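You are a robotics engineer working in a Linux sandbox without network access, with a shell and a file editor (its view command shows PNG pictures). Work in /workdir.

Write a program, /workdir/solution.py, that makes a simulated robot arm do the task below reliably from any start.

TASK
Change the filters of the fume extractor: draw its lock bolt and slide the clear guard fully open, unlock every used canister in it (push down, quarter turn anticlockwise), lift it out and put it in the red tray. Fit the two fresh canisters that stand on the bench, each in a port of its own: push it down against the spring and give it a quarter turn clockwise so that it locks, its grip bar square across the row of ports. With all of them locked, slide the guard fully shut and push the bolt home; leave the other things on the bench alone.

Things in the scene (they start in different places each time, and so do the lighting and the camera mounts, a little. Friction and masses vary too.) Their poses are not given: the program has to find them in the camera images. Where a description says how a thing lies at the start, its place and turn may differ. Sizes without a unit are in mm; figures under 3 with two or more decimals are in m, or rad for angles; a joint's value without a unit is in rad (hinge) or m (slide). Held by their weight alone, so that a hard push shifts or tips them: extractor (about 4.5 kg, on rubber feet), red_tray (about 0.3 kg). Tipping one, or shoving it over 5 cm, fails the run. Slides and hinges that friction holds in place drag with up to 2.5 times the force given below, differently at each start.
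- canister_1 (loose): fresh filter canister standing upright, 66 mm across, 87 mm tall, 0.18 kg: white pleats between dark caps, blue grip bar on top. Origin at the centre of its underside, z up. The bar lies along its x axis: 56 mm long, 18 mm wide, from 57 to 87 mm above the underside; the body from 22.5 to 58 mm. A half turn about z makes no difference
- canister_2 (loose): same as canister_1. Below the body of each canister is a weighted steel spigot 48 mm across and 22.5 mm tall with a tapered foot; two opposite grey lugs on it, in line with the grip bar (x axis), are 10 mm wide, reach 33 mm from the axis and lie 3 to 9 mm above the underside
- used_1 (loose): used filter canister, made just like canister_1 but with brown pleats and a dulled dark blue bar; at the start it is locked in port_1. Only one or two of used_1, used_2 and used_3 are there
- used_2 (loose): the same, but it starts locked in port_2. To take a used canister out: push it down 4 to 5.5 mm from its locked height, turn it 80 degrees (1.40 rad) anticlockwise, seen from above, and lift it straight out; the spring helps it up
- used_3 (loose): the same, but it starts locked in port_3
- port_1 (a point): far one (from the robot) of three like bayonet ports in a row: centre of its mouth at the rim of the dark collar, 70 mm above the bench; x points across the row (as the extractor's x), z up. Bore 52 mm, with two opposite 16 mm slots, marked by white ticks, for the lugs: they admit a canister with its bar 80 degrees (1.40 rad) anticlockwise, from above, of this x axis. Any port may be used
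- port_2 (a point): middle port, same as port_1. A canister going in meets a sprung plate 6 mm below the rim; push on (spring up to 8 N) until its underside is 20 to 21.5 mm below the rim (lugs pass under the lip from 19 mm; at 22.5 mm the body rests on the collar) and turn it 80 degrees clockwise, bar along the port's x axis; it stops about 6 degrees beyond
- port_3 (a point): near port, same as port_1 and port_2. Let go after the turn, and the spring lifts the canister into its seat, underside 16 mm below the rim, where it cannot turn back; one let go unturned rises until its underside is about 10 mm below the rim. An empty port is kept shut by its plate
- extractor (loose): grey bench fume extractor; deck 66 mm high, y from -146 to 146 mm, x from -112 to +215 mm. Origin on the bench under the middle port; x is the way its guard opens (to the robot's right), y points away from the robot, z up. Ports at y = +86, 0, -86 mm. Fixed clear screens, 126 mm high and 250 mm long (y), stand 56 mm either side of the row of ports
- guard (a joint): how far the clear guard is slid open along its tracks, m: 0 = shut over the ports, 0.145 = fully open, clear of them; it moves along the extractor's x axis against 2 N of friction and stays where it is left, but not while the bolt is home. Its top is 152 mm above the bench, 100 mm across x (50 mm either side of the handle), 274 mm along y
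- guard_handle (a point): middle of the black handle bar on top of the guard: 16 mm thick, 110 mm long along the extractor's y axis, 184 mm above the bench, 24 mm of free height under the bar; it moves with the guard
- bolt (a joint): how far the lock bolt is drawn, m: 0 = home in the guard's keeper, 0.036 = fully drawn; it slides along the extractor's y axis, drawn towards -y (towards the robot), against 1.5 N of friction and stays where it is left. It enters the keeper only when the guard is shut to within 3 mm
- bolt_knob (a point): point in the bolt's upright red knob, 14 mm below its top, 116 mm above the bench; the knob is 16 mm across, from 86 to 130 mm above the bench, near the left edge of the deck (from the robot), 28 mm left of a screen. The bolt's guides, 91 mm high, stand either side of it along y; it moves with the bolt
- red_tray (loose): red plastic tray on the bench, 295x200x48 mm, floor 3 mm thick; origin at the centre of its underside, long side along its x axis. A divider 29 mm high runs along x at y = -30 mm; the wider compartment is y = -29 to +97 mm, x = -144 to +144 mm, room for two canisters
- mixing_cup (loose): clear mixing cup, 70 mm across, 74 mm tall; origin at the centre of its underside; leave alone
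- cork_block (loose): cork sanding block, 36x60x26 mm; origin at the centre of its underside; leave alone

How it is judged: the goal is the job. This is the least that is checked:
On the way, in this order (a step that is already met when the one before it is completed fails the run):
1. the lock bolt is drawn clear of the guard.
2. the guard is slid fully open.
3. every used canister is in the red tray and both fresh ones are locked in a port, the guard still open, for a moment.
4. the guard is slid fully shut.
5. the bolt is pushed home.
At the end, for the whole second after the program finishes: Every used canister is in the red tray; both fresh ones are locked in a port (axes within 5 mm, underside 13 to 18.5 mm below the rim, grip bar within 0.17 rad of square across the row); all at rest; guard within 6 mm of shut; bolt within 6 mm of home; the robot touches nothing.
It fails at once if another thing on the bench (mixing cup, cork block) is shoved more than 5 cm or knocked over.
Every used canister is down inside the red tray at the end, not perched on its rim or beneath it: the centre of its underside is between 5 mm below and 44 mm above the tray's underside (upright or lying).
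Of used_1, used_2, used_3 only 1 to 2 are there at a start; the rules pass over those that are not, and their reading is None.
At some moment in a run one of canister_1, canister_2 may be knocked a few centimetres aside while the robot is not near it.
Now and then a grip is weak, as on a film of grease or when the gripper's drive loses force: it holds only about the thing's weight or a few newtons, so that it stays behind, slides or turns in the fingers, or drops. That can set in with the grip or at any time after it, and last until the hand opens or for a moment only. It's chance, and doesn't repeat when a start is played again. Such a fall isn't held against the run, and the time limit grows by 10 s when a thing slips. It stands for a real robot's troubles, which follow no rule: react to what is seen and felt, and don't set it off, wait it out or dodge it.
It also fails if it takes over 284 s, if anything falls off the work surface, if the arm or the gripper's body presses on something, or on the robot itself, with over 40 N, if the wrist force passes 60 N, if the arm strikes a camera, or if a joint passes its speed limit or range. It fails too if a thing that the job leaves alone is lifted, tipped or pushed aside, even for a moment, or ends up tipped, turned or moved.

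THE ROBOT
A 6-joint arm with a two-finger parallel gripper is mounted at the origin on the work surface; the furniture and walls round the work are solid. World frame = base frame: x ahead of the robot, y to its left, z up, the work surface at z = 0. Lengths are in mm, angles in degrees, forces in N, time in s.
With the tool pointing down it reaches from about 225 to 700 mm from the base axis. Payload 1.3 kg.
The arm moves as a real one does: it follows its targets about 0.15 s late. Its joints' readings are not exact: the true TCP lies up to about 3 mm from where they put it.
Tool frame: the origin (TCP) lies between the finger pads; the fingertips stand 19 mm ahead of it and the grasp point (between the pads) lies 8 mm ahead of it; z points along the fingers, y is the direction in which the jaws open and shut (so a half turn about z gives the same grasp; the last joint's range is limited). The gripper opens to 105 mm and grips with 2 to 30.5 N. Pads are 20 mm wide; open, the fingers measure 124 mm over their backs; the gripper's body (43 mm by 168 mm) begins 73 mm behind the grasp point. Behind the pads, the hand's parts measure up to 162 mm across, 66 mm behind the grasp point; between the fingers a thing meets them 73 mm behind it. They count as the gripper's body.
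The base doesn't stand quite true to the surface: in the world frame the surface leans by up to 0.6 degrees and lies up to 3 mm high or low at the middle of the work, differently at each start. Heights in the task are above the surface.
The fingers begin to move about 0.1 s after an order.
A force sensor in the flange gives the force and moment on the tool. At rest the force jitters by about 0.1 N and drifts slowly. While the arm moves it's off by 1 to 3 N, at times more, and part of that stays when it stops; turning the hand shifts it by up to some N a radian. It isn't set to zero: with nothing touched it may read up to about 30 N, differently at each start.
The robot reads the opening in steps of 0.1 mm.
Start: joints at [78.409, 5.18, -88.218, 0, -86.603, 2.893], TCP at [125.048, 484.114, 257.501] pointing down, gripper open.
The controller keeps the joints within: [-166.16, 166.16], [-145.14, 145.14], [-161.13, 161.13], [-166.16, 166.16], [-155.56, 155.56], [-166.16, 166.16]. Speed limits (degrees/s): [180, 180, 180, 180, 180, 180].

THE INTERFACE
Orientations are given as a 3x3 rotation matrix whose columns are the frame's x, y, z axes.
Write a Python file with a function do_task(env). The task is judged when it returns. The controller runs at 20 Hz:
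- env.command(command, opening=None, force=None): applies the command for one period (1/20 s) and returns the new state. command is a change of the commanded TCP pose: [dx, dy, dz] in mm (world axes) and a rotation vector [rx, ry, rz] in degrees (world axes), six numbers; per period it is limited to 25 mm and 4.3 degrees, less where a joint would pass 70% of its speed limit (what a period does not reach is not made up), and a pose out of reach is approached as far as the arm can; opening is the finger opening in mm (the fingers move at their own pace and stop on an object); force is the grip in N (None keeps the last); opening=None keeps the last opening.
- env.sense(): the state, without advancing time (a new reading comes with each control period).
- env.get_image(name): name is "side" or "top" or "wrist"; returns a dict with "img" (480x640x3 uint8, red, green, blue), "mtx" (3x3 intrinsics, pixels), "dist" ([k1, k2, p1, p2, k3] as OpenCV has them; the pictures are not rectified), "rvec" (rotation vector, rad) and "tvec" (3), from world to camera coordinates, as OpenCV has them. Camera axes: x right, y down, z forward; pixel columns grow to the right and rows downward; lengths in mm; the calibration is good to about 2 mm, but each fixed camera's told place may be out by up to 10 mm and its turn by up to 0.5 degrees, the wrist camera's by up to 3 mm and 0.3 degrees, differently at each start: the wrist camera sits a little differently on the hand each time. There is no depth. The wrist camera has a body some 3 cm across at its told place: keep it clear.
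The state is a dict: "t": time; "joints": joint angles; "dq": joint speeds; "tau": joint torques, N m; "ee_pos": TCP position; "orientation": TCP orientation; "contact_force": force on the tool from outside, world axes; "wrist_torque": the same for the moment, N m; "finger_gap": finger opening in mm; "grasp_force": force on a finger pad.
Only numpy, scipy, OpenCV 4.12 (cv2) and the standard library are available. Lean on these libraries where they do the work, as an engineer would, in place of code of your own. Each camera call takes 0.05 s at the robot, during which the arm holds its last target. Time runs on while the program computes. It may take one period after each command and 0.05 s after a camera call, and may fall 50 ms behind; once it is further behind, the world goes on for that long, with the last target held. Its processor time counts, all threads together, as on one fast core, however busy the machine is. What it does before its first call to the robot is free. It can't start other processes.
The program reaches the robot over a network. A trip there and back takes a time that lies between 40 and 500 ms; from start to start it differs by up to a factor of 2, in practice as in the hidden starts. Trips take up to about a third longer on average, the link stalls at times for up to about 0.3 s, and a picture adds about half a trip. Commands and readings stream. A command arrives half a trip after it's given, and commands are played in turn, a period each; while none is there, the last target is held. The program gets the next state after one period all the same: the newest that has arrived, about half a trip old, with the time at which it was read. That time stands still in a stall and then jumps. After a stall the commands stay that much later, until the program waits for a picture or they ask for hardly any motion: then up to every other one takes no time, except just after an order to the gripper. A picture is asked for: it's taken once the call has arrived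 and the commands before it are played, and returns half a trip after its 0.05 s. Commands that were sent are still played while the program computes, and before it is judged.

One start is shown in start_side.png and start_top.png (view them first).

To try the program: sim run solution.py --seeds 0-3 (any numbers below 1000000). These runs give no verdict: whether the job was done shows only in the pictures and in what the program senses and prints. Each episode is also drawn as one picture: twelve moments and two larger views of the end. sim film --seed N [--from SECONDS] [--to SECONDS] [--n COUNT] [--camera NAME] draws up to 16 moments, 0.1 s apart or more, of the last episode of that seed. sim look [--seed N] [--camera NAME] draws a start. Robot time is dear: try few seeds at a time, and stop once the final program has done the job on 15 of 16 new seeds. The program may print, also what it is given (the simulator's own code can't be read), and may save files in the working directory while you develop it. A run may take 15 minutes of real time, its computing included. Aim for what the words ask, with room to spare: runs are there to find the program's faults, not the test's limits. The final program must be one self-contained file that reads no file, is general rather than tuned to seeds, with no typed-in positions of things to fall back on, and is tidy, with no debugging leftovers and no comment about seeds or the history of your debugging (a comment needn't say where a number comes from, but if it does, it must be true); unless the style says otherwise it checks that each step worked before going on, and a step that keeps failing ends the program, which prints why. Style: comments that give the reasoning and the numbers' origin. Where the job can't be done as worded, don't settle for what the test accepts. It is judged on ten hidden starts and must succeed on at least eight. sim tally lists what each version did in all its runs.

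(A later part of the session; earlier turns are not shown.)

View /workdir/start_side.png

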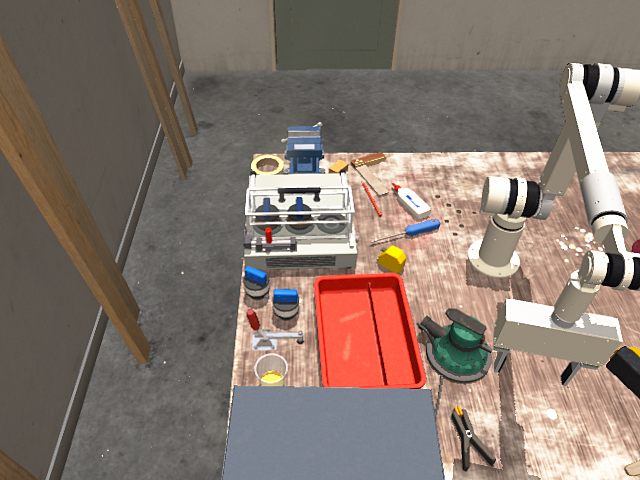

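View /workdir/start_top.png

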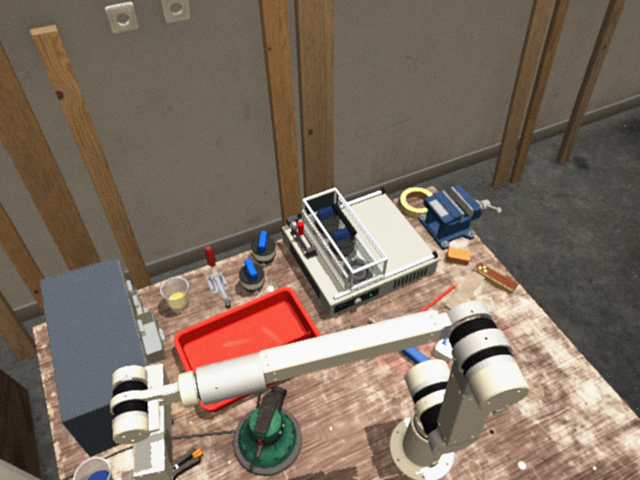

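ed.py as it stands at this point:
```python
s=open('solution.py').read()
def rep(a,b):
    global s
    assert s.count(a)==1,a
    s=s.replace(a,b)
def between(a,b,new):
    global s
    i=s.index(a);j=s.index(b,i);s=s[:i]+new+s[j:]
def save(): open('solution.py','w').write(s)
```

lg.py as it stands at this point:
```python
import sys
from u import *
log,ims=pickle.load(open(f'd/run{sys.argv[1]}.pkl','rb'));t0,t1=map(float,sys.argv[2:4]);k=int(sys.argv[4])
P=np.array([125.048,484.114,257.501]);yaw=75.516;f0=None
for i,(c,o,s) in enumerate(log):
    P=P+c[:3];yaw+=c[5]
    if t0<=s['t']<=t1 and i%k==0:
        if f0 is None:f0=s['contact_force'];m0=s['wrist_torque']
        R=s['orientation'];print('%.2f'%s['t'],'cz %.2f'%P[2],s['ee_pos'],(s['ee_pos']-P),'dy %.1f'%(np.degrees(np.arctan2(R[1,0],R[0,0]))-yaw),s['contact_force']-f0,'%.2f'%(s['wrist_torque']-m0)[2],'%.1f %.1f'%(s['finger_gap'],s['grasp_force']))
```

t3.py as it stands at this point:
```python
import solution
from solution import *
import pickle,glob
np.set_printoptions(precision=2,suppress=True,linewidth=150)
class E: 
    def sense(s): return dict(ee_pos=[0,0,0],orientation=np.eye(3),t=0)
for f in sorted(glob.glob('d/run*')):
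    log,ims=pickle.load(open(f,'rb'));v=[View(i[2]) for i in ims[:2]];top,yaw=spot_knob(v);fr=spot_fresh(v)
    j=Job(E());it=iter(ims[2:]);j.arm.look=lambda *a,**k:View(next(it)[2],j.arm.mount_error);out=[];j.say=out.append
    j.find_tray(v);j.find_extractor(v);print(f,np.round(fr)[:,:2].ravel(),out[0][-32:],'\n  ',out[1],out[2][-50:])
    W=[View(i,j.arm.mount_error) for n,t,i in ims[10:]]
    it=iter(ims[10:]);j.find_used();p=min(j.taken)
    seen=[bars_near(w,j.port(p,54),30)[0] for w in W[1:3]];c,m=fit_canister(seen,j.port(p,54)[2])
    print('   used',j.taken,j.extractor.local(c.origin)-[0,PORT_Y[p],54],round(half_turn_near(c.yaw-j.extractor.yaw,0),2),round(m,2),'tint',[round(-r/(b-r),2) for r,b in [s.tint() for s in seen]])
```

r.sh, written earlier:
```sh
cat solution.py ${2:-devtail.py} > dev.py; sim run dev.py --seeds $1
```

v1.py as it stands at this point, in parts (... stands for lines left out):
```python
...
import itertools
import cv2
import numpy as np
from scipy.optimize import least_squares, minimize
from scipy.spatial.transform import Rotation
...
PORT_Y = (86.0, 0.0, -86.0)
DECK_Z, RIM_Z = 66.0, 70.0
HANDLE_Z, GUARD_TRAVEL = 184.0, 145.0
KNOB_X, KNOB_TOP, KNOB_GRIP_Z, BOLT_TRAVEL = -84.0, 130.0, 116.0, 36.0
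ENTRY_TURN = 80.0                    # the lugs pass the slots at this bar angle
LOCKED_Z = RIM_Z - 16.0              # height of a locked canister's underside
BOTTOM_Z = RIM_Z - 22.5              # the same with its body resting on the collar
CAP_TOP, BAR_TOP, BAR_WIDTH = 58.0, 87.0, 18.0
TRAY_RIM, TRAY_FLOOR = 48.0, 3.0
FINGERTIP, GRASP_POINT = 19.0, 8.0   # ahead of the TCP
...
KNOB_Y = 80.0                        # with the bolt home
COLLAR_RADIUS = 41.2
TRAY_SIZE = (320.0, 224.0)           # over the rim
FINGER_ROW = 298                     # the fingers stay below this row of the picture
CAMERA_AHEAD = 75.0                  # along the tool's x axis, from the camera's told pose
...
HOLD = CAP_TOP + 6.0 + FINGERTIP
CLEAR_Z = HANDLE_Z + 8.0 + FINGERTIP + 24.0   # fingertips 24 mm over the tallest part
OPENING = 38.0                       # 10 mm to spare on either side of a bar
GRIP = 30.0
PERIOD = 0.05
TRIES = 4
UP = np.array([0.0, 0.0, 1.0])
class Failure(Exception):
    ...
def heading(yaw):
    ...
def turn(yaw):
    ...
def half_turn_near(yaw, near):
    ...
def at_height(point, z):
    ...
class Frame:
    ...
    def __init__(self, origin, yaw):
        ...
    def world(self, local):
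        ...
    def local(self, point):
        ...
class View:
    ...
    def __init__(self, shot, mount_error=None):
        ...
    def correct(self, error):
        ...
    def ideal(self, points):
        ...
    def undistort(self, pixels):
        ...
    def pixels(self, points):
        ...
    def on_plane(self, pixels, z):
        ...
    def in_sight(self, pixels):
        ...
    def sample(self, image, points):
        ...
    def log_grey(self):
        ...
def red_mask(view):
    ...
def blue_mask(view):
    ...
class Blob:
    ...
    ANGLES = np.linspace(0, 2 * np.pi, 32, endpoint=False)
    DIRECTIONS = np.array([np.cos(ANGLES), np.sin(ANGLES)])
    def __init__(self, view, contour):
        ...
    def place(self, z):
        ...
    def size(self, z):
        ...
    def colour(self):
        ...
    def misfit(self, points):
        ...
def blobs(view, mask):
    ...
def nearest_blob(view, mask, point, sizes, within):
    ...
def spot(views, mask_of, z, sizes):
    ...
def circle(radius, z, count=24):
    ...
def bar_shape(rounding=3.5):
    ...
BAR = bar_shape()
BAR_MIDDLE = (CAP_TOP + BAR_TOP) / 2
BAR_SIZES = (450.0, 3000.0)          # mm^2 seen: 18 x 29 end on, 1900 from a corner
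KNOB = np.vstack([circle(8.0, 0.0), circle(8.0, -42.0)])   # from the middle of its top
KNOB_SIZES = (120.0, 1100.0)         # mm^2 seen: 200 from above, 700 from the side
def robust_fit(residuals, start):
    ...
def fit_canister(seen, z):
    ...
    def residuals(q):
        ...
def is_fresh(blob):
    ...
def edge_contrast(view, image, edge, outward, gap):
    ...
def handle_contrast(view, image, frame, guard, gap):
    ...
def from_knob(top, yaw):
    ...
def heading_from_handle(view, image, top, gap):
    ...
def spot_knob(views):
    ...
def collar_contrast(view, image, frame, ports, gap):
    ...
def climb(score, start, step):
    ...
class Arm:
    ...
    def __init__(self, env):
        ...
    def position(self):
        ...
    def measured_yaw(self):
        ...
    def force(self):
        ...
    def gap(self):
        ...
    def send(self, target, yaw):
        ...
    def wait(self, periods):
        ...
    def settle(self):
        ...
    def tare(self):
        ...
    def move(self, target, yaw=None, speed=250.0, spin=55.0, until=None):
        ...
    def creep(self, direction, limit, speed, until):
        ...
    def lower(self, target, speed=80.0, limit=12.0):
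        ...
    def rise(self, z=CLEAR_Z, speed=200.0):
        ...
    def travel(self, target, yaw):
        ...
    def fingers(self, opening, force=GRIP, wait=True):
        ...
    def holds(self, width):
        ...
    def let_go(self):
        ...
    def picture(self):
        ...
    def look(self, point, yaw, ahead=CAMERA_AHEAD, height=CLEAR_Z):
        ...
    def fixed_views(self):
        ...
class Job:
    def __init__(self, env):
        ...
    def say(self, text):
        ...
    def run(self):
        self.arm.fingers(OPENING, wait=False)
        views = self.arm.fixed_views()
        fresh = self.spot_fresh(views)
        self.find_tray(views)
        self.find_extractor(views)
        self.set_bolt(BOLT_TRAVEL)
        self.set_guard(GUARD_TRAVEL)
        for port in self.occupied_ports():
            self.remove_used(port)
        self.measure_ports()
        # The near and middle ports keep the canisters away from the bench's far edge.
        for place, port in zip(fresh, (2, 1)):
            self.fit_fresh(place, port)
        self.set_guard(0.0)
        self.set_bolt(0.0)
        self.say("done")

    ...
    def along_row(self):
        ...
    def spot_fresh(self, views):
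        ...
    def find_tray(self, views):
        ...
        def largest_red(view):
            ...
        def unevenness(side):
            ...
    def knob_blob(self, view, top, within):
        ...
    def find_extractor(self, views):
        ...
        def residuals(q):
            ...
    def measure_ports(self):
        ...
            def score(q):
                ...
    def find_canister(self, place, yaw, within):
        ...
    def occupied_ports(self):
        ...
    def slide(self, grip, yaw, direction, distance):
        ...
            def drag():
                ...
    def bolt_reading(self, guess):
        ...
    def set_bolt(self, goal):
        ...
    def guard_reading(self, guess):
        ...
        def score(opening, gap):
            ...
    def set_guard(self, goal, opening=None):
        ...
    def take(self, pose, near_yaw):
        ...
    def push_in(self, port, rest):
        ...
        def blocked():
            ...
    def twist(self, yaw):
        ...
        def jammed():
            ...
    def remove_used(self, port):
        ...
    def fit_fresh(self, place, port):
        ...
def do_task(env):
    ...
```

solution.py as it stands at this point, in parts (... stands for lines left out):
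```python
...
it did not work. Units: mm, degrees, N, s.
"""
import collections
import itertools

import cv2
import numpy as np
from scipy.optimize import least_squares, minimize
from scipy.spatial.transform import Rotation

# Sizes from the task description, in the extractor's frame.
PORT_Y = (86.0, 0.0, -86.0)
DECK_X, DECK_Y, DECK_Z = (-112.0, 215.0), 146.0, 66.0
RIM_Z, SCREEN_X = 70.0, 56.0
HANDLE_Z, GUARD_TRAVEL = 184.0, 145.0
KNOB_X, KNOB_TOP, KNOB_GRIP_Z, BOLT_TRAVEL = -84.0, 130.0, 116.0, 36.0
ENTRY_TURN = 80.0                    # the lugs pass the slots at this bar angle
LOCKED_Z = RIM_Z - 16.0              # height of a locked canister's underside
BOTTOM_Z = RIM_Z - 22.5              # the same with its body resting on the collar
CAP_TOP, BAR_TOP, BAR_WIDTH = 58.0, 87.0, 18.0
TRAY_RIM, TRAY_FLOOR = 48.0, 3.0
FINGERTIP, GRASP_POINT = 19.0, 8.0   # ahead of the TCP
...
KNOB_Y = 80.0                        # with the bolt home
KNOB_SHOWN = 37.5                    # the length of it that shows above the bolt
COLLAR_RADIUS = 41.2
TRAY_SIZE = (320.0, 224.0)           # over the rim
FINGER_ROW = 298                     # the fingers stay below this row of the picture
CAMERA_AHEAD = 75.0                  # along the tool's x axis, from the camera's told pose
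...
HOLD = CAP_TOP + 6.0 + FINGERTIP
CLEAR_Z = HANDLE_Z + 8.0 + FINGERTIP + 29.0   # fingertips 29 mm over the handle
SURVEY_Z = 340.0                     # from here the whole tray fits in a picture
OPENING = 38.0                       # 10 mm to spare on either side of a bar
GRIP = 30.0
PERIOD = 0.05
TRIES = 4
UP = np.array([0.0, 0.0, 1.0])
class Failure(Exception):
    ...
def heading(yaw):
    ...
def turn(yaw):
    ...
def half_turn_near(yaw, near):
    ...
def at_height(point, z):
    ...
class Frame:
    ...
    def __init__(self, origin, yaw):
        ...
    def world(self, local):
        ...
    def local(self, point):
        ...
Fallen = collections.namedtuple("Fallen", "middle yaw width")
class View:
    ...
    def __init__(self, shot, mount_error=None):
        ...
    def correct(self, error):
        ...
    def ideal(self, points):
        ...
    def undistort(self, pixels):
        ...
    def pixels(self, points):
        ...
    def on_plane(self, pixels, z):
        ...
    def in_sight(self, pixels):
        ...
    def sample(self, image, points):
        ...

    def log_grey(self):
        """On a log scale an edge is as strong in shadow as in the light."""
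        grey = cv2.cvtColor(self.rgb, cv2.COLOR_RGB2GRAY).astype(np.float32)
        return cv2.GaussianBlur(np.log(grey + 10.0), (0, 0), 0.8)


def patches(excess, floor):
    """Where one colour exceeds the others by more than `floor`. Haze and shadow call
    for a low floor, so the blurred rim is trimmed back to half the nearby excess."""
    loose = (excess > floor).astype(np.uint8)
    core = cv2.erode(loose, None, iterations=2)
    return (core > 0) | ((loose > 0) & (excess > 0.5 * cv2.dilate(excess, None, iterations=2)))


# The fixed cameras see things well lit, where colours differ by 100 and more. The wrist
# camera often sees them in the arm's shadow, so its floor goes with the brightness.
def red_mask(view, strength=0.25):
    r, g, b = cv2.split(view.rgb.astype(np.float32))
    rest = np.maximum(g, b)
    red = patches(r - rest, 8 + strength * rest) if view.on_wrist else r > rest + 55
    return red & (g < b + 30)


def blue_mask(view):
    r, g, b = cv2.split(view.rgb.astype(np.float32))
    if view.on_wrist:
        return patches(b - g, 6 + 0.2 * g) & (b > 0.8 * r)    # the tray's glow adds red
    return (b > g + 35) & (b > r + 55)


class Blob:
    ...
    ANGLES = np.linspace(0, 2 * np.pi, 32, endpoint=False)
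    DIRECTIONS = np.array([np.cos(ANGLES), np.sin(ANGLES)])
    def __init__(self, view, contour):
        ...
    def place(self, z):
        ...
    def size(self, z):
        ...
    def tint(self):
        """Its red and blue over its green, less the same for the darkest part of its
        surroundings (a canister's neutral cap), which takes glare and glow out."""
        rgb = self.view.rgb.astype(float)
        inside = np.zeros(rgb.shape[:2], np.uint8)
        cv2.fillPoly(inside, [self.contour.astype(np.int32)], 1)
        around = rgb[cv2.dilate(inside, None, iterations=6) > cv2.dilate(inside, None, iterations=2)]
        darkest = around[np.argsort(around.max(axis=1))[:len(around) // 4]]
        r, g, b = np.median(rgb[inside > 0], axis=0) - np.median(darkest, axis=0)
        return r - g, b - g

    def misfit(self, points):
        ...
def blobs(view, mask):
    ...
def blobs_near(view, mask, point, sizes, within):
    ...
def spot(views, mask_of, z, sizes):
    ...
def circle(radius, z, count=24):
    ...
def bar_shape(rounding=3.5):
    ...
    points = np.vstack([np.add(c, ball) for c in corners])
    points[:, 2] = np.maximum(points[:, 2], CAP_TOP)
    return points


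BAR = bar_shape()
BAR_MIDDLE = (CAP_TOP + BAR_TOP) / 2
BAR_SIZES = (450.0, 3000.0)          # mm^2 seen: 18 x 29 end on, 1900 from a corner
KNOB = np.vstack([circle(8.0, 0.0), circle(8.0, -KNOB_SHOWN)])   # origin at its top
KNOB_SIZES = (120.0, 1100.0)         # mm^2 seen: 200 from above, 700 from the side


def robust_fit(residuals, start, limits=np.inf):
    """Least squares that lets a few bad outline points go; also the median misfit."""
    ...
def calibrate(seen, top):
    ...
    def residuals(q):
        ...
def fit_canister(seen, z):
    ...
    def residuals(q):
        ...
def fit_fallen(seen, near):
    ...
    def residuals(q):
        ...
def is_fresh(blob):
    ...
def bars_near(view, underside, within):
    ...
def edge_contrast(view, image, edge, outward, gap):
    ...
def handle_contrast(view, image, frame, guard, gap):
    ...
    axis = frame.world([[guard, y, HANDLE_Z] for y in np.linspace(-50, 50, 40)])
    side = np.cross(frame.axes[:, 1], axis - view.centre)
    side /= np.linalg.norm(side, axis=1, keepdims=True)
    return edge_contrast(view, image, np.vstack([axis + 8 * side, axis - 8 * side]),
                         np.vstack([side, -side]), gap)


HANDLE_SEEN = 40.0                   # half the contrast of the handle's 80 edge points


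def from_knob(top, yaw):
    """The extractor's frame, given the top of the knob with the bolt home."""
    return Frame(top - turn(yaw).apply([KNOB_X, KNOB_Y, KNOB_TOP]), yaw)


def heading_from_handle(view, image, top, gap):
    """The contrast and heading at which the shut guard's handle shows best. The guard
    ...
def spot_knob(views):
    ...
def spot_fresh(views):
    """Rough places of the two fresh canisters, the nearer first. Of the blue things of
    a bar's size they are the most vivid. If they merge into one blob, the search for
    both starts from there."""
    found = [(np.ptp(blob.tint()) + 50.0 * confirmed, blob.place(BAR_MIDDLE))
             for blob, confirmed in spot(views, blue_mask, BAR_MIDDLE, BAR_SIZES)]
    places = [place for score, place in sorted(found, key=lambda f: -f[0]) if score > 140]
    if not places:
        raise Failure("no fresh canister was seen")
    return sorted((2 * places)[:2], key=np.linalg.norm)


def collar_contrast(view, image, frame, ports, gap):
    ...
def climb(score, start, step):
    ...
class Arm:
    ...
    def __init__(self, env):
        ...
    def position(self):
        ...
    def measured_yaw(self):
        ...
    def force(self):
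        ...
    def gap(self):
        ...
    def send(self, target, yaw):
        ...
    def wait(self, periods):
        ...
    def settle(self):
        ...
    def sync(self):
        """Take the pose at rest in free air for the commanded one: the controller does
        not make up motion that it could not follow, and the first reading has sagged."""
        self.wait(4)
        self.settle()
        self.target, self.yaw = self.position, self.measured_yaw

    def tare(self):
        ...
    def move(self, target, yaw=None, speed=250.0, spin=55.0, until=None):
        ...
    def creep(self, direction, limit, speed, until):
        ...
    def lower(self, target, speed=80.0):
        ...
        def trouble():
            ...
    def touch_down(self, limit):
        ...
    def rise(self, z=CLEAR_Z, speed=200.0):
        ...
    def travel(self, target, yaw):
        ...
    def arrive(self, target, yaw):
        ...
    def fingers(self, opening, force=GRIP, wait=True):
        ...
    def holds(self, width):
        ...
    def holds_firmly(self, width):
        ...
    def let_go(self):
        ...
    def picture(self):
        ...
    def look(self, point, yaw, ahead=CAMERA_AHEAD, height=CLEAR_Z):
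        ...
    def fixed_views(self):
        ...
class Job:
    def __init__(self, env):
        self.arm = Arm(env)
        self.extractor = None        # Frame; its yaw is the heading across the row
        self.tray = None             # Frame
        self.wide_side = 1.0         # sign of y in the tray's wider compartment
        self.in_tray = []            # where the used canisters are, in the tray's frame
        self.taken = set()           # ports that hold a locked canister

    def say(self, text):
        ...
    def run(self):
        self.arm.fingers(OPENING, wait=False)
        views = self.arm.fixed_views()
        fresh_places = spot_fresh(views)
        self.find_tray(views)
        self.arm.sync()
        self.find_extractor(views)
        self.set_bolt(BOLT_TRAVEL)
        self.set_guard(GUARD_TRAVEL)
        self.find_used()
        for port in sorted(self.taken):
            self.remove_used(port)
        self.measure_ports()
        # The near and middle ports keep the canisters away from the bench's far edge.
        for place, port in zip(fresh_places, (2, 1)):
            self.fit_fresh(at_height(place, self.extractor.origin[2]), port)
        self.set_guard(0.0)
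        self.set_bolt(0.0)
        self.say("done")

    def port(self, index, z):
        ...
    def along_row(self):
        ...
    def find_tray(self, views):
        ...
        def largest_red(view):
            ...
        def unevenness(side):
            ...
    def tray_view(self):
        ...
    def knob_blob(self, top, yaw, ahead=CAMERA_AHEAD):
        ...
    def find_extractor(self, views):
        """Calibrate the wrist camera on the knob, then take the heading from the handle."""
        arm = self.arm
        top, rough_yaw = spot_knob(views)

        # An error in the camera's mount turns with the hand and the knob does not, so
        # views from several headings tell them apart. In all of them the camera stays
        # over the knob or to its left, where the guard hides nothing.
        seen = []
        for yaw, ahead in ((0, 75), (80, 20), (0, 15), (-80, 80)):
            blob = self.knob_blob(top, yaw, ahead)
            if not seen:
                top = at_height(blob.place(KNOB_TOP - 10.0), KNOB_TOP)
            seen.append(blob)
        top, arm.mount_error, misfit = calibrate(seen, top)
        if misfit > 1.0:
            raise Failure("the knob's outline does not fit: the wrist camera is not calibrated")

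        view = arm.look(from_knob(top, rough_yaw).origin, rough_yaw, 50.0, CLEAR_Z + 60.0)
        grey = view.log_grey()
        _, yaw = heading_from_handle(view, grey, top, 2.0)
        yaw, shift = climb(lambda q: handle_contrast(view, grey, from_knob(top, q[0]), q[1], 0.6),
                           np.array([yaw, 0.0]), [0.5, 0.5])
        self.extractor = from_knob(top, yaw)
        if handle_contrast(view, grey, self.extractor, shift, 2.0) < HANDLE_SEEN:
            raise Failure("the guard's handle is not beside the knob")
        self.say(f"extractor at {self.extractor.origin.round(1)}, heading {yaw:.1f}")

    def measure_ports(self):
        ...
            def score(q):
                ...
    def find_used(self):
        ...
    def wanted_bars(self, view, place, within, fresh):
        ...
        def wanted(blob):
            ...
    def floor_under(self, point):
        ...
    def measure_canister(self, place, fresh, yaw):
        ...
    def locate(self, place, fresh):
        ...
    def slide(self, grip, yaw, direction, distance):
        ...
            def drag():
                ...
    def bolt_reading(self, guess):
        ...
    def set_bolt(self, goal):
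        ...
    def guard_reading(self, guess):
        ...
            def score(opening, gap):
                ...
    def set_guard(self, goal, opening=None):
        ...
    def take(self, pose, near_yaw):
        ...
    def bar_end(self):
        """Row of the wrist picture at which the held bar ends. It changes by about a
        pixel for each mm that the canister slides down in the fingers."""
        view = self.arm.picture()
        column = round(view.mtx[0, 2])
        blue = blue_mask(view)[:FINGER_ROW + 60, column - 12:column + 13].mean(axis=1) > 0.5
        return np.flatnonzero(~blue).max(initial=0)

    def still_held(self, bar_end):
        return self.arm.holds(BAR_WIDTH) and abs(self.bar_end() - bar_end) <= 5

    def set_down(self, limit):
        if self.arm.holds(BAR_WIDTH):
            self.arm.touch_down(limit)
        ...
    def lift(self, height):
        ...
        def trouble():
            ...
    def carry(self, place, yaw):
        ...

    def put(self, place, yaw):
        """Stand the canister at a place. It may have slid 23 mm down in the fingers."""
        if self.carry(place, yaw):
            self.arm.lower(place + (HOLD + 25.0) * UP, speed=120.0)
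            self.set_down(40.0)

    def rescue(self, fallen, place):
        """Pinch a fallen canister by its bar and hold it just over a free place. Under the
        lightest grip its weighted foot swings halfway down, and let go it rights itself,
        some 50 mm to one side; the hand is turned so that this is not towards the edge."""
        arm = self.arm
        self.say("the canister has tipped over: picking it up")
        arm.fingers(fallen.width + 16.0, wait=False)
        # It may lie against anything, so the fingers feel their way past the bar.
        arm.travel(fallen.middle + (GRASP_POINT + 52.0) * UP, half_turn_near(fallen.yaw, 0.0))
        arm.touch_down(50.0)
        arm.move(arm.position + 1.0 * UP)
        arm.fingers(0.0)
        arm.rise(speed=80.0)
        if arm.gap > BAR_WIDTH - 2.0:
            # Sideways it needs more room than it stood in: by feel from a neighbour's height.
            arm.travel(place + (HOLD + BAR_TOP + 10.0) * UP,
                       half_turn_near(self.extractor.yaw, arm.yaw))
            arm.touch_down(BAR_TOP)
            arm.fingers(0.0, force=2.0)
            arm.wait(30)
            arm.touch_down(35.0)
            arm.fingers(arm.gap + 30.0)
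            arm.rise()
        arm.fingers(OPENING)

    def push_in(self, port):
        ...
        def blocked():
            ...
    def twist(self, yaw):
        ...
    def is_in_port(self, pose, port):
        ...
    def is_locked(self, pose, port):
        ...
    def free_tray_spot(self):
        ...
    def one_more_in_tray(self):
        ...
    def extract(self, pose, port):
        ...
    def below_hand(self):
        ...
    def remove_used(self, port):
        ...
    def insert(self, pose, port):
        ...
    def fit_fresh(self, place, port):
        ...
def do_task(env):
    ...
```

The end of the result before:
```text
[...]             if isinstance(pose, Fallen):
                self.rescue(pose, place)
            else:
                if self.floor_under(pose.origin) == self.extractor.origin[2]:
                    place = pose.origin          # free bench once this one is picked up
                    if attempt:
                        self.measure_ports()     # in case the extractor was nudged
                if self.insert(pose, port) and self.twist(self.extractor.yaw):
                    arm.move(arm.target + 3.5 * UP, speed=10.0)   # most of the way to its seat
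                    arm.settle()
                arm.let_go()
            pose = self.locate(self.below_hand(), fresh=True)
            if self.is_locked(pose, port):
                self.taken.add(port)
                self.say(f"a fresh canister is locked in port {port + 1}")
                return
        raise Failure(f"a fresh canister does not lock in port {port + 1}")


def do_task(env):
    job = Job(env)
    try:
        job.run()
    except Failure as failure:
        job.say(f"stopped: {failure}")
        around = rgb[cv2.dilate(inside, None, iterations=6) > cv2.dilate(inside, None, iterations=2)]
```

```bash
cd /workdir; python3 - <<'E'
from ed import *
rep('''HANDLE_SEEN = 40.0                   # half the contrast of the handle's 80 edge points


''','')
rep("TRIES = 4\n","TRIES = 4\nHANDLE_SEEN = 40.0                   # half the full contrast of the handle's 80 edge points\n")
rep('''        around = rgb[cv2.dilate(inside, None, iterations=6) > cv2.dilate(inside, None, iterations=2)]
''','''        inner, outer = (cv2.dilate(inside, None, iterations=n) for n in (2, 6))
        around = rgb[outer > inner]
''')
rep("1900 from a corner","2000 from a corner")
rep('''    places = [place for score, place in sorted(found''','''    # Fresh bars score some 190 and more, the other blue things on the bench under 140.
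    places = [place for score, place in sorted(found''')
rep("and the first reading has sagged.","and the first reading may be off.")
rep("{self.extractor.origin.round(1)}, heading","{self.extractor.origin[:2].round()}, heading")
save()
E
time sim run solution.py --seeds 100-107 > d/f1.txt; grep -v -e 'tray at' -e 'extractor at' -e printed d/f1.txt
```

```text
seed 100: ran (131.12 s)
  peaks (forces smoothed over 0.04 s; joint_speed as a share of its limit): {'wrist_N': 17.82, 'joint_speed': 0.57}
      20.7 s  bolt drawn 36.0 mm
      30.4 s  guard open 146.0 mm
      32.9 s  used canisters in ports [3]
      56.9 s  the canister from port 3 is in the tray
      85.2 s  a fresh canister is locked in port 3
     110.5 s  a fresh canister is locked in port 2
     121.0 s  guard open -0.5 mm
     129.6 s  bolt drawn -0.5 mm
     129.6 s  done
seed 101: ran (162.44 s)
  peaks (forces smoothed over 0.04 s; joint_speed as a share of its limit): {'wrist_N': 19.91, 'joint_speed': 0.57}
      21.1 s  bolt drawn 36.1 mm
      31.0 s  guard open 145.4 mm
      33.6 s  used canisters in ports [1, 3]
      58.5 s  the canister from port 1 is in the tray
      84.3 s  the canister from port 3 is in the tray
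     114.0 s  a fresh canister is locked in port 3
     121.2 s  poor grip
     141.5 s  a fresh canister is locked in port 2
     152.0 s  guard open -0.5 mm
     160.9 s  bolt drawn 0.3 mm
     160.9 s  done
seed 102: ran (138.3 s)
  peaks (forces smoothed over 0.04 s; joint_speed as a share of its limit): {'wrist_N': 17.96, 'joint_speed': 0.56}
      20.7 s  bolt drawn 36.0 mm
      30.6 s  guard open 146.1 mm
      33.1 s  used canisters in ports [2]
      57.1 s  the canister from port 2 is in the tray
      86.3 s  a fresh canister is locked in port 3
      88.8 s  the canister is not where it was: searching
     117.8 s  a fresh canister is locked in port 2
     128.0 s  guard open 0.4 mm
     136.8 s  bolt drawn -0.3 mm
     136.8 s  done
seed 103: ran (145.99 s)
  peaks (forces smoothed over 0.04 s; joint_speed as a share of its limit): {'wrist_N': 19.66, 'joint_speed': 0.57}
      20.4 s  bolt drawn 35.9 mm
      30.3 s  guard open 145.6 mm
      32.9 s  used canisters in ports [1]
      46.1 s  the grip gave way in the port
      66.5 s  the canister from port 1 is in the tray
      95.1 s  a fresh canister is locked in port 3
      97.4 s  the canister is not where it was: searching
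     105.4 s  poor grip
     125.4 s  a fresh canister is locked in port 2
     135.8 s  guard open 0.1 mm
     144.5 s  bolt drawn -0.2 mm
     144.5 s  done
seed 104: ran (180.52 s)
  peaks (forces smoothed over 0.04 s; joint_speed as a share of its limit): {'wrist_N': 17.14, 'joint_speed': 0.57}
      21.1 s  bolt drawn 35.9 mm
      31.5 s  guard open 146.3 mm
      34.0 s  used canisters in ports [1, 2]
      58.0 s  the canister from port 1 is in the tray
      83.5 s  the canister from port 2 is in the tray
     113.5 s  a fresh canister is locked in port 3
     116.1 s  the canister is not where it was: searching
     125.2 s  the canister slips or sticks: putting it back
     140.9 s  the canister slips or sticks: putting it back
     156.8 s  the canister slips or sticks: putting it back
     172.6 s  the canister slips or sticks: putting it back
     179.0 s  stopped: a fresh canister does not lock in port 2
seed 105: ran (159.57 s)
  peaks (forces smoothed over 0.04 s; joint_speed as a share of its limit): {'wrist_N': 17.12, 'joint_speed': 0.57}
      21.4 s  bolt drawn 36.0 mm
      31.3 s  guard open 145.8 mm
      34.0 s  used canisters in ports [1, 2]
      59.1 s  the canister from port 1 is in the tray
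      83.9 s  the canister from port 2 is in the tray
     112.6 s  a fresh canister is locked in port 3
     138.7 s  a fresh canister is locked in port 2
     149.2 s  guard open -0.1 mm
     158.1 s  bolt drawn -0.8 mm
     158.1 s  done
seed 106: ran (95.8 s)
  peaks (forces smoothed over 0.04 s; joint_speed as a share of its limit): {'wrist_N': 17.88, 'joint_speed': 0.58}
      21.1 s  bolt drawn 36.0 mm
      30.9 s  guard open 145.9 mm
      33.5 s  used canisters in ports [1]
      57.1 s  the canister from port 1 is in the tray
      87.3 s  a fresh canister is locked in port 3
      89.6 s  the canister is not where it was: searching
      94.3 s  stopped: a fresh canister is nowhere to be seen
seed 107: ran (158.05 s)
  peaks (forces smoothed over 0.04 s; joint_speed as a share of its limit): {'wrist_N': 18.36, 'joint_speed': 0.57}
      20.8 s  bolt drawn 36.0 mm
      30.4 s  guard open 145.6 mm
      32.9 s  used canisters in ports [1, 3]
      56.8 s  the canister from port 1 is in the tray
      82.2 s  the canister from port 3 is in the tray
     111.5 s  a fresh canister is locked in port 3
     136.9 s  a fresh canister is locked in port 2
     147.6 s  guard open -0.4 mm
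     156.6 s  bolt drawn -0.6 mm
     156.6 s  done
seed 100 drawn, picture: /workdir/pics/film_58_100.png
seed 101 drawn, picture: /workdir/pics/film_58_101.png
seed 102 drawn, picture: /workdir/pics/film_58_102.png
seed 103 drawn, picture: /workdir/pics/film_58_103.png
seed 104 drawn, picture: /workdir/pics/film_58_104.png
seed 105 drawn, picture: /workdir/pics/film_58_105.png
seed 106 drawn, picture: /workdir/pics/film_58_106.png
seed 107 drawn, picture: /workdir/pics/film_58_107.png
8 run

real	6m28.559s
user	0m0.032s
sys	0m0.016s
```

```bash
cd /workdir; sim film --seed 104 --from 118 --to 129 --n 12 --camera wrist
```

View /workdir/pics/part_10_104.png

View /workdir/pics/film_58_106.png

```text
picture: /workdir/pics/part_10_104.png
```

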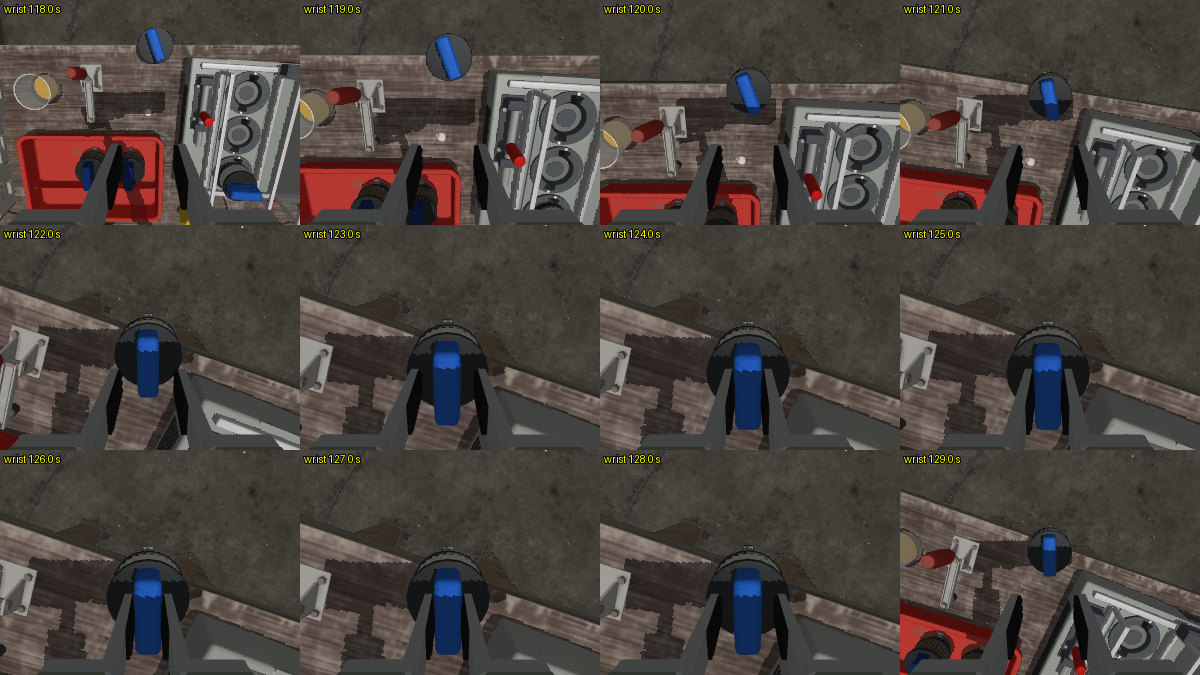

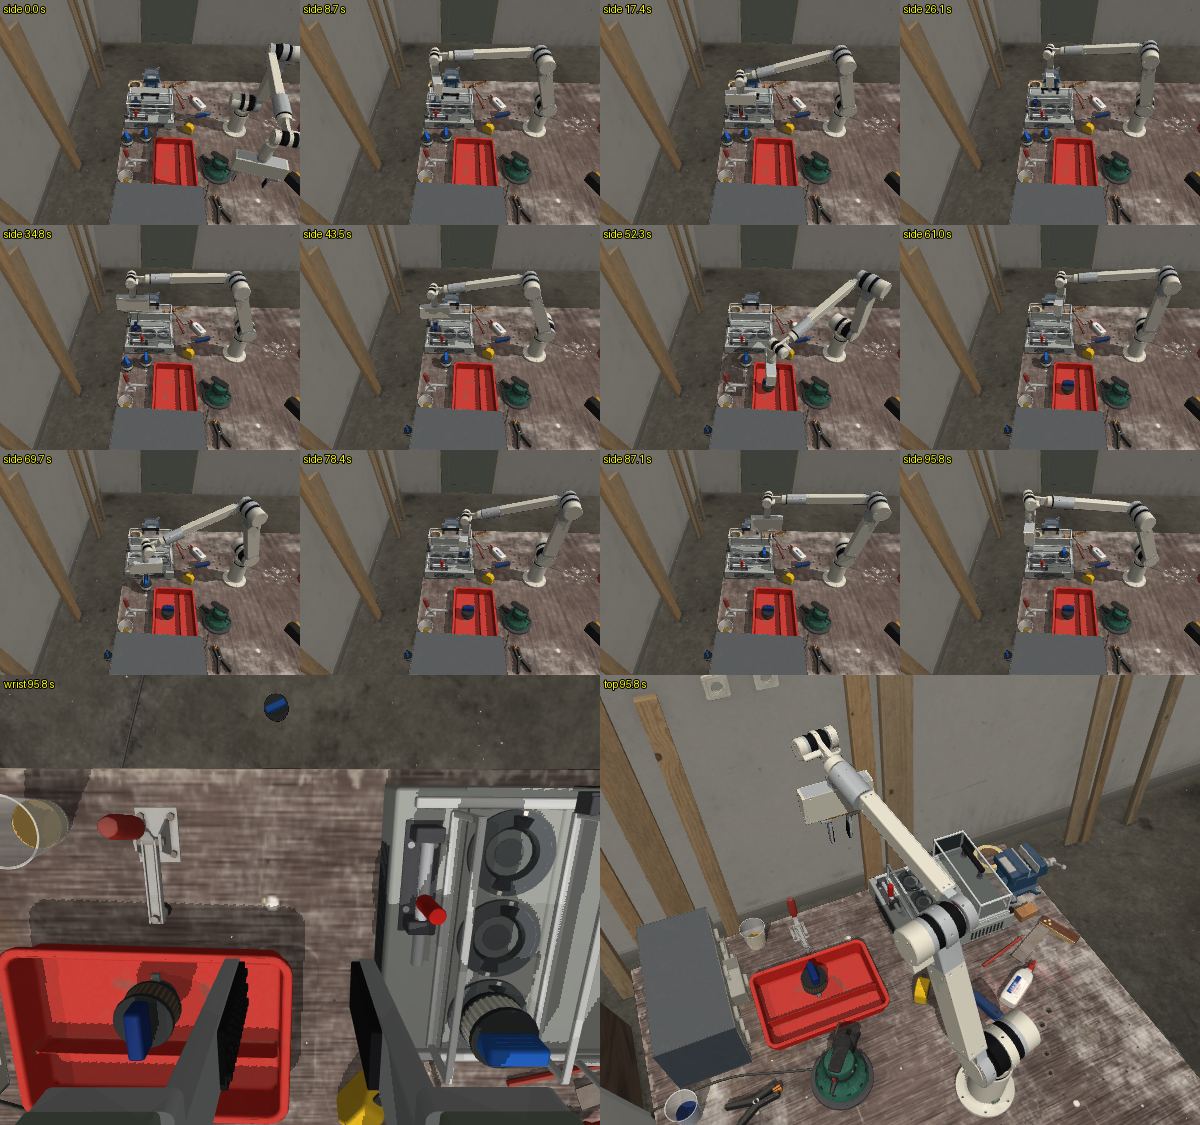

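```bash
cd /workdir; for s in 102 103 104 106; do sim film --seed $s --from 3 --to 63 --n 16 --camera side; done > d/fl.txt; python3 - <<'E'
import cv2,numpy as np
R=[]
for l in open('d/fl.txt'):
    a=cv2.imread(l.split()[-1]);R.append(np.hstack([a[225*(i//4)+115:225*(i//4)+170,300*(i%4)+112:300*(i%4)+162] for i in range(16)]))
cv2.imwrite('d/v.png',cv2.resize(np.vstack(R),None,fx=2.4,fy=2.4,interpolation=cv2.INTER_CUBIC))
E
sh r.sh 104 | grep -e log -e slips
```

View /workdir/d/v.png

```text
    log 2304
     123.4 s  the canister slips or sticks: putting it back
     138.9 s  the canister slips or sticks: putting it back
     154.8 s  the canister slips or sticks: putting it back
     170.6 s  the canister slips or sticks: putting it back
```

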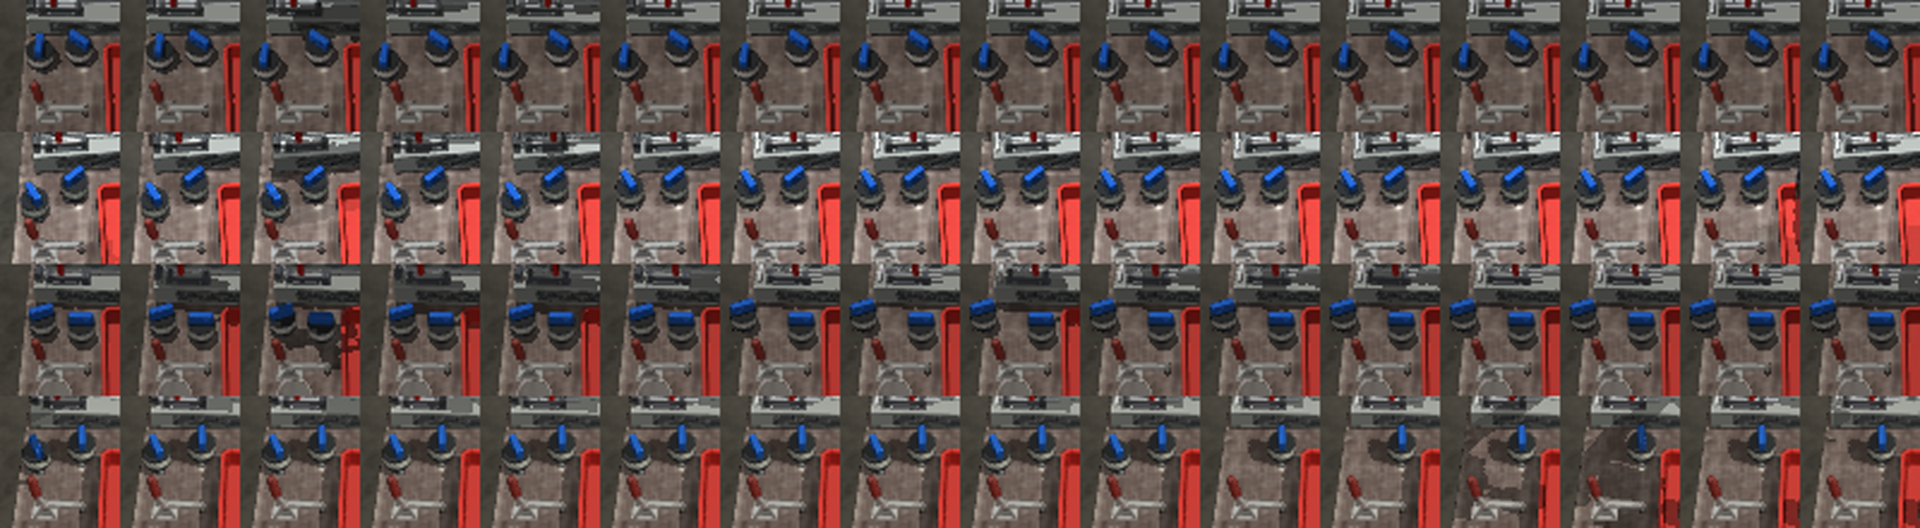

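```bash
cd /workdir; python3 lg.py 2304 121.5 123.6 3; python3 - <<'E'
from solution import *
import pickle
log,ims=pickle.load(open('d/run2304.pkl','rb'))
T=[]
for n,t,im in ims:
  if 121<t<124:
    w=View(im,np.zeros(6));a=w.rgb[...,::-1].copy();b=a.copy();m=blue_mask(w);b[m]=(0,255,0);T.append(np.hstack([a[200:400,230:390],b[200:400,230:390]]))
    print(t,np.flatnonzero(~(m[:358,299:324].mean(1)>.5)).max())
cv2.imwrite('d/v.png',cv2.resize(np.hstack(T),None,fx=2.5,fy=2.5,interpolation=0))
E
```

View /workdir/d/v.png

```text
121.50 cz 81.64 [678.1  119.26  81.78] [ 0.03 -0.13  0.13] dy -0.0 [0. 0. 0.] 0.00 38.1 0.0
121.66 cz 81.64 [678.19 119.28  81.77] [ 0.12 -0.11  0.13] dy -0.0 [-0.16 -0.   -0.19] -0.00 38.1 0.0
121.81 cz 81.64 [678.2  119.29  81.78] [ 0.13 -0.09  0.14] dy -0.0 [-0.04 -0.02  0.09] -0.01 28.8 0.0
121.96 cz 81.64 [678.18 119.18  81.7 ] [ 0.11 -0.21  0.05] dy 0.0 [-0.12 -0.06 -0.33] -0.00 17.8 29.9
122.10 cz 81.64 [678.18 119.15  81.71] [ 0.11 -0.23  0.06] dy 0.0 [-0.31  0.02  0.03] -0.00 17.8 29.9
122.42 cz 84.24 [678.17 119.17  81.7 ] [ 0.1  -0.21 -2.54] dy 0.0 [-0.02  0.06  0.2 ] -0.01 17.8 29.9
122.57 cz 89.42 [677.97 119.12  81.7 ] [-0.1  -0.27 -7.72] dy 0.0 [0.53 0.37 0.03] 0.00 17.8 29.9
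122.72 cz 93.31 [675.87 118.69  81.76] [ -2.2   -0.7  -11.55] dy 0.0 [-0.24 -0.06 -1.59] -0.01 17.8 29.9
122.87 cz 93.64 [675.64 118.66  85.31] [-2.43 -0.73 -8.34] dy 0.0 [-0.43  0.24 -2.1 ] -0.01 17.8 29.9
123.02 cz 93.64 [677.33 119.02  91.  ] [-0.74 -0.37 -2.65] dy 0.0 [ 0.13  0.08 -2.13] -0.00 17.8 29.9
123.17 cz 93.64 [677.74 119.09  92.64] [-0.33 -0.29 -1.  ] dy 0.0 [-0.2  -0.28 -2.06] -0.01 17.8 29.9
123.32 cz 93.64 [677.89 119.12  93.15] [-0.17 -0.27 -0.5 ] dy 0.0 [-0.08 -0.42 -2.14] -0.02 17.8 29.9
122.2667 320
123.5333 253
```

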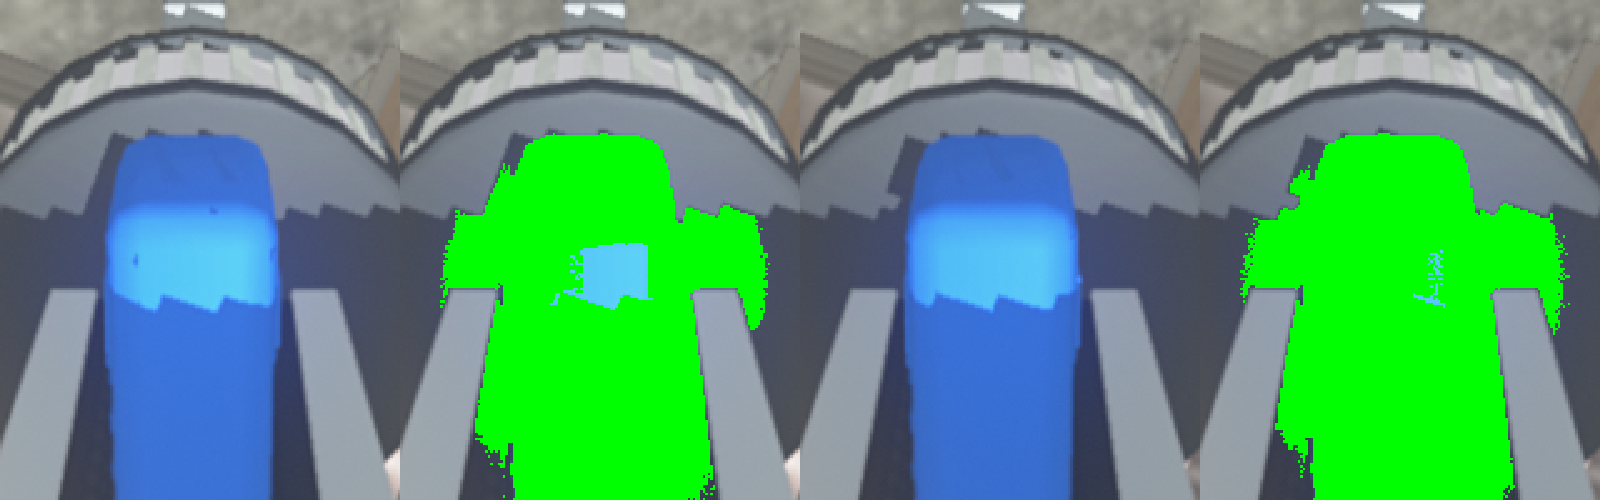

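```bash
cd /workdir; cp solution.py v3.py; python3 - <<'E'
from ed import *
between("def patches(","# The fixed cameras see",'''def patches(excess, floor, share):
    """Where one colour exceeds another by more than `floor`. Haze and shadow call for a
    low floor, so each patch is cut back to a share of its peak, which drops the glow
    round it, and its blurred rim to half the nearby excess."""
    labels, count = ndimage.label(excess > floor)
    peaks = np.zeros(count + 1, np.float32)
    np.maximum.at(peaks, labels[labels > 0], excess[labels > 0])
    loose = ((labels > 0) & (excess > share * peaks[labels])).astype(np.uint8)
    core = cv2.erode(loose, None, iterations=2)
    return (core > 0) | ((loose > 0) & (excess > 0.5 * cv2.dilate(excess, None, iterations=2)))


''')
rep("from scipy.optimize","from scipy import ndimage\nfrom scipy.optimize")
rep("    red = patches(r - rest, 8 + strength * rest) if view.on_wrist else r > rest + 55","    red = patches(r - rest, 8 + strength * rest, 0.15) if view.on_wrist else r > rest + 55")
rep("        return patches(b - g, 6 + 0.2 * g) & (b > 0.8 * r)    # the tray's glow adds red",
"""        rest = np.minimum(r, g)      # the tray's glow adds red, overexposure adds green
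        return patches(b - rest, 8 + 0.25 * rest, 0.3) & (b > 0.8 * r) & (b > g)""")
between("        column = round(","    def still_held",'''        column, top = round(view.mtx[0, 2]), FINGER_ROW - 90      # the end is near row 250
        strip = blue_mask(view)[top:top + 150, column - 20:column + 21]
        bar = max(blobs(view, strip), key=lambda b: b.area, default=None)
        return top + (bar.contour[:, 1].min() if bar else len(strip))

''')
rep('''        self.taken = set()           # ports that hold a locked canister''','''        self.taken = {0, 1, 2}       # ports that hold a locked canister, or may''')
rep('''        self.set_bolt(BOLT_TRAVEL)
''','''        fresh_places = self.move_from_edge(fresh_places)
        self.set_bolt(BOLT_TRAVEL)
''')
rep("self.fit_fresh(at_height(place, self.extractor.origin[2]), port)","self.fit_fresh(place, port)")
rep('''    def rescue(self''','''    def spot_inwards(self, far, near):
        """The free spot nearest the robot to which the farther fresh canister can be
        slid, by up to 80 mm, in the strip beside the deck in which they stand."""
        def free(spot):
            # Bodies are 66 mm across; the margins allow for the hand's errors.
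            way = np.linspace(far, spot, 12)
            beyond_tray = np.abs(self.tray.local(spot)[:2]) - np.array(TRAY_SIZE) / 2
            return (np.linalg.norm((way - near)[:, :2], axis=1).min() > 76.0
                    and beyond_tray.max() > 45.0)

        _, along, z = self.extractor.local(far)
        spots = [self.extractor.world([DECK_X[0] - aside, along - back, z])
                 for aside in range(44, 130, 7) for back in range(0, 81, 5)]
        return min(filter(free, spots), key=lambda spot: spot[0], default=far)

    def move_from_edge(self, places):
        """The farther fresh canister stands so near the bench's far edge that a knock can
        send it over. Move it inwards, just off the bench, and return both places."""
        arm = self.arm
        places = [at_height(place, self.extractor.origin[2]) for place in places]
        near = self.locate(places[0], fresh=True)
        for _ in range(TRIES):
            far = self.locate(places[1], fresh=True)
            if isinstance(near, Fallen) or isinstance(far, Fallen):
                break                    # dealt with when it is fetched
            places = [near.origin, far.origin]
            spot = self.spot_inwards(far.origin, near.origin)
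            if far.origin[0] - spot[0] < 20.0:
                break
            if self.take(far, 0.0):
                self.say(f"moving a fresh canister {far.origin[0] - spot[0]:.0f} mm inwards")
                arm.move(arm.target + 8.0 * UP, speed=25.0)
                arm.move(spot + (HOLD + 8.0) * UP, speed=50.0,
                         until=lambda: not arm.holds_firmly(BAR_WIDTH))
                arm.settle()
                self.set_down(16.0)
                places[1] = self.below_hand()
        return places

    def rescue(self''')
save()
E
cat > t7.py <<'E'
import solution as N, v3 as O, pickle,glob,numpy as np,cv2,time
M=[];T=[];E=[]
for f in sorted(glob.glob('d/run*')):
    log,ims=pickle.load(open(f,'rb'));ts=np.array([s['t'] for c,o,s in log])
    for n,t,im in ims[8:]:
        s=log[min(np.searchsorted(ts,t),len(log)-1)][2]
        if abs(s['finger_gap']-18)<1:
            class A:
                def picture(self): return N.View(im,np.zeros(6))
            j=N.Job.__new__(N.Job);j.arm=A();E.append(int(j.bar_end()));continue
        if not 225<s['ee_pos'][2]<245: continue
        r=[]
        for S in (O,N):
            w=S.View(im,np.zeros(6));t0=time.process_time();m=S.blue_mask(w);dt=time.process_time()-t0
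            z=54. if s['ee_pos'][1]<30 else 0.
            b=S.bars_near(w,S.at_height(s['ee_pos']+40*s['orientation'][:,0],z),45)
            r.append(S.fit_canister(b[:1],z) if b else None)
        if r[0] or r[1]:
            M.append([x[1] if x else 9 for x in r]+[np.linalg.norm((r[0][0].origin-r[1][0].origin)[:2]) if r[0] and r[1] else 9])
            if max(M[-1])>.5: print(f,round(t,1),np.round(M[-1],2))
    E.append(-1)
M=np.array(M);print(len(M),np.percentile(M,[50,90,100],axis=0),dt);print(E)
E
python3 t7.py; python3 t3.py 2>&1| sed 's/np.float64//g' | grep -e used -e Err -e Fail
```

```text
d/run13639.pkl 34.5 [0.28 0.48 4.09]
d/run13639.pkl 62.3 [0.23 0.29 0.76]
d/run13639.pkl 80.6 [0.24 0.34 4.34]
d/run13639.pkl 84.8 [0.17 0.18 0.89]
d/run13639.pkl 103.3 [0.23 0.31 4.36]
d/run2304.pkl 90.8 [0.2  0.24 0.56]
d/run2304.pkl 118.8 [1.22 0.35 3.31]
d/run2304.pkl 129.6 [0.6  0.24 1.15]
d/run2304.pkl 145.3 [1.36 0.24 3.95]
d/run2304.pkl 161.2 [1.24 0.22 3.98]
d/run2304.pkl 177.1 [1.36 0.25 3.96]
d/run259.pkl 36.4 [0.18 0.23 0.57]
d/run259.pkl 67.9 [0.23 0.25 1.02]
d/run259.pkl 89.3 [0.18 0.3  0.67]
d/run259.pkl 115.1 [0.24 0.21 0.77]
d/run2595.pkl 34.3 [0.16 0.22 0.97]
d/run2595.pkl 82.4 [0.12 0.21 0.78]
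d/run2595.pkl 86.0 [0.16 0.16 0.68]
d/run2595.pkl 106.3 [0.25 0.26 0.74]
d/run2980.pkl 36.1 [0.28 0.38 0.68]
d/run2980.pkl 102.4 [0.18 0.23 0.52]
d/run3232.pkl 35.0 [0.24 0.24 0.73]
d/run3232.pkl 60.8 [0.22 0.3  0.72]
d/run3232.pkl 87.6 [0.21 0.24 0.58]
d/run3232.pkl 92.1 [0.18 0.28 0.65]
d/run3232.pkl 138.1 [0.13 0.34 0.86]
d/run452.pkl 34.0 [0.23 0.29 0.83]
d/run452.pkl 77.7 [0.19 0.2  0.54]
d/run452.pkl 100.6 [0.31 0.25 0.53]
d/run4820.pkl 34.8 [0.28 0.32 0.72]
d/run4820.pkl 67.2 [0.2  0.25 0.53]
d/run4820.pkl 89.2 [0.3  0.34 0.62]
d/run4820.pkl 114.9 [0.21 0.24 0.7 ]
d/run5455.pkl 100.7 [0.23 0.29 0.55]
d/run5455.pkl 129.8 [0.09 0.23 0.51]
d/run5971.pkl 36.0 [0.26 0.27 0.65]
d/run5971.pkl 83.3 [0.22 0.26 0.55]
d/run5971.pkl 108.0 [0.15 0.1  0.67]
d/run5984.pkl 36.1 [0.32 0.75 0.4 ]
d/run5984.pkl 53.7 [0.7  0.79 0.4 ]
d/run5984.pkl 81.1 [0.27 0.7  0.24]
d/run5984.pkl 86.4 [0.39 0.75 0.16]
d/run5984.pkl 142.4 [0.22 0.3  4.56]
d/run5984.pkl 258.6 [0.16 0.2  0.61]
181 [[0.2099928  0.23486372 0.10042126]
 [0.30869239 0.32568974 0.72795223]
 [1.36442759 0.79305164 4.56083481]] 0.005359622000000286
[-1, 263, 263, 255, 255, 256, 254, 256, 255, 255, 256, 256, 257, -1, 257, 256, 256, 256, 255, 256, 256, 254, 254, 253, 253, 253, 253, 253, 253, -1, 256, 256, 256, 256, 257, 256, 256, 257, -1, 269, 268, 242, 243, 264, 247, 247, 267, -1, 252, 252, 252, 251, 251, 251, 251, 253, 253, 253, -1, 253, 253, 253, 253, 254, 254, 250, 252, 252, 252, -1, 259, 259, 259, 259, 259, 259, 259, 254, 254, 254, -1, -1, 250, 250, 250, 250, 251, 250, 250, 250, -1, 252, 251, 253, 253, 253, 251, 251, 251, -1, 254, 254, 252, 252, 252, 251, 251, 251, -1, 252, 251, 260, 260, 255, 255, 256, 255, 255, 256, 253, 253, 253, 253, 253, 253, 253, 253, 253, -1, -1, 261, 261, 257, 257, 258, 261, 261, 261, -1]
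IndexError: list index out of range
```

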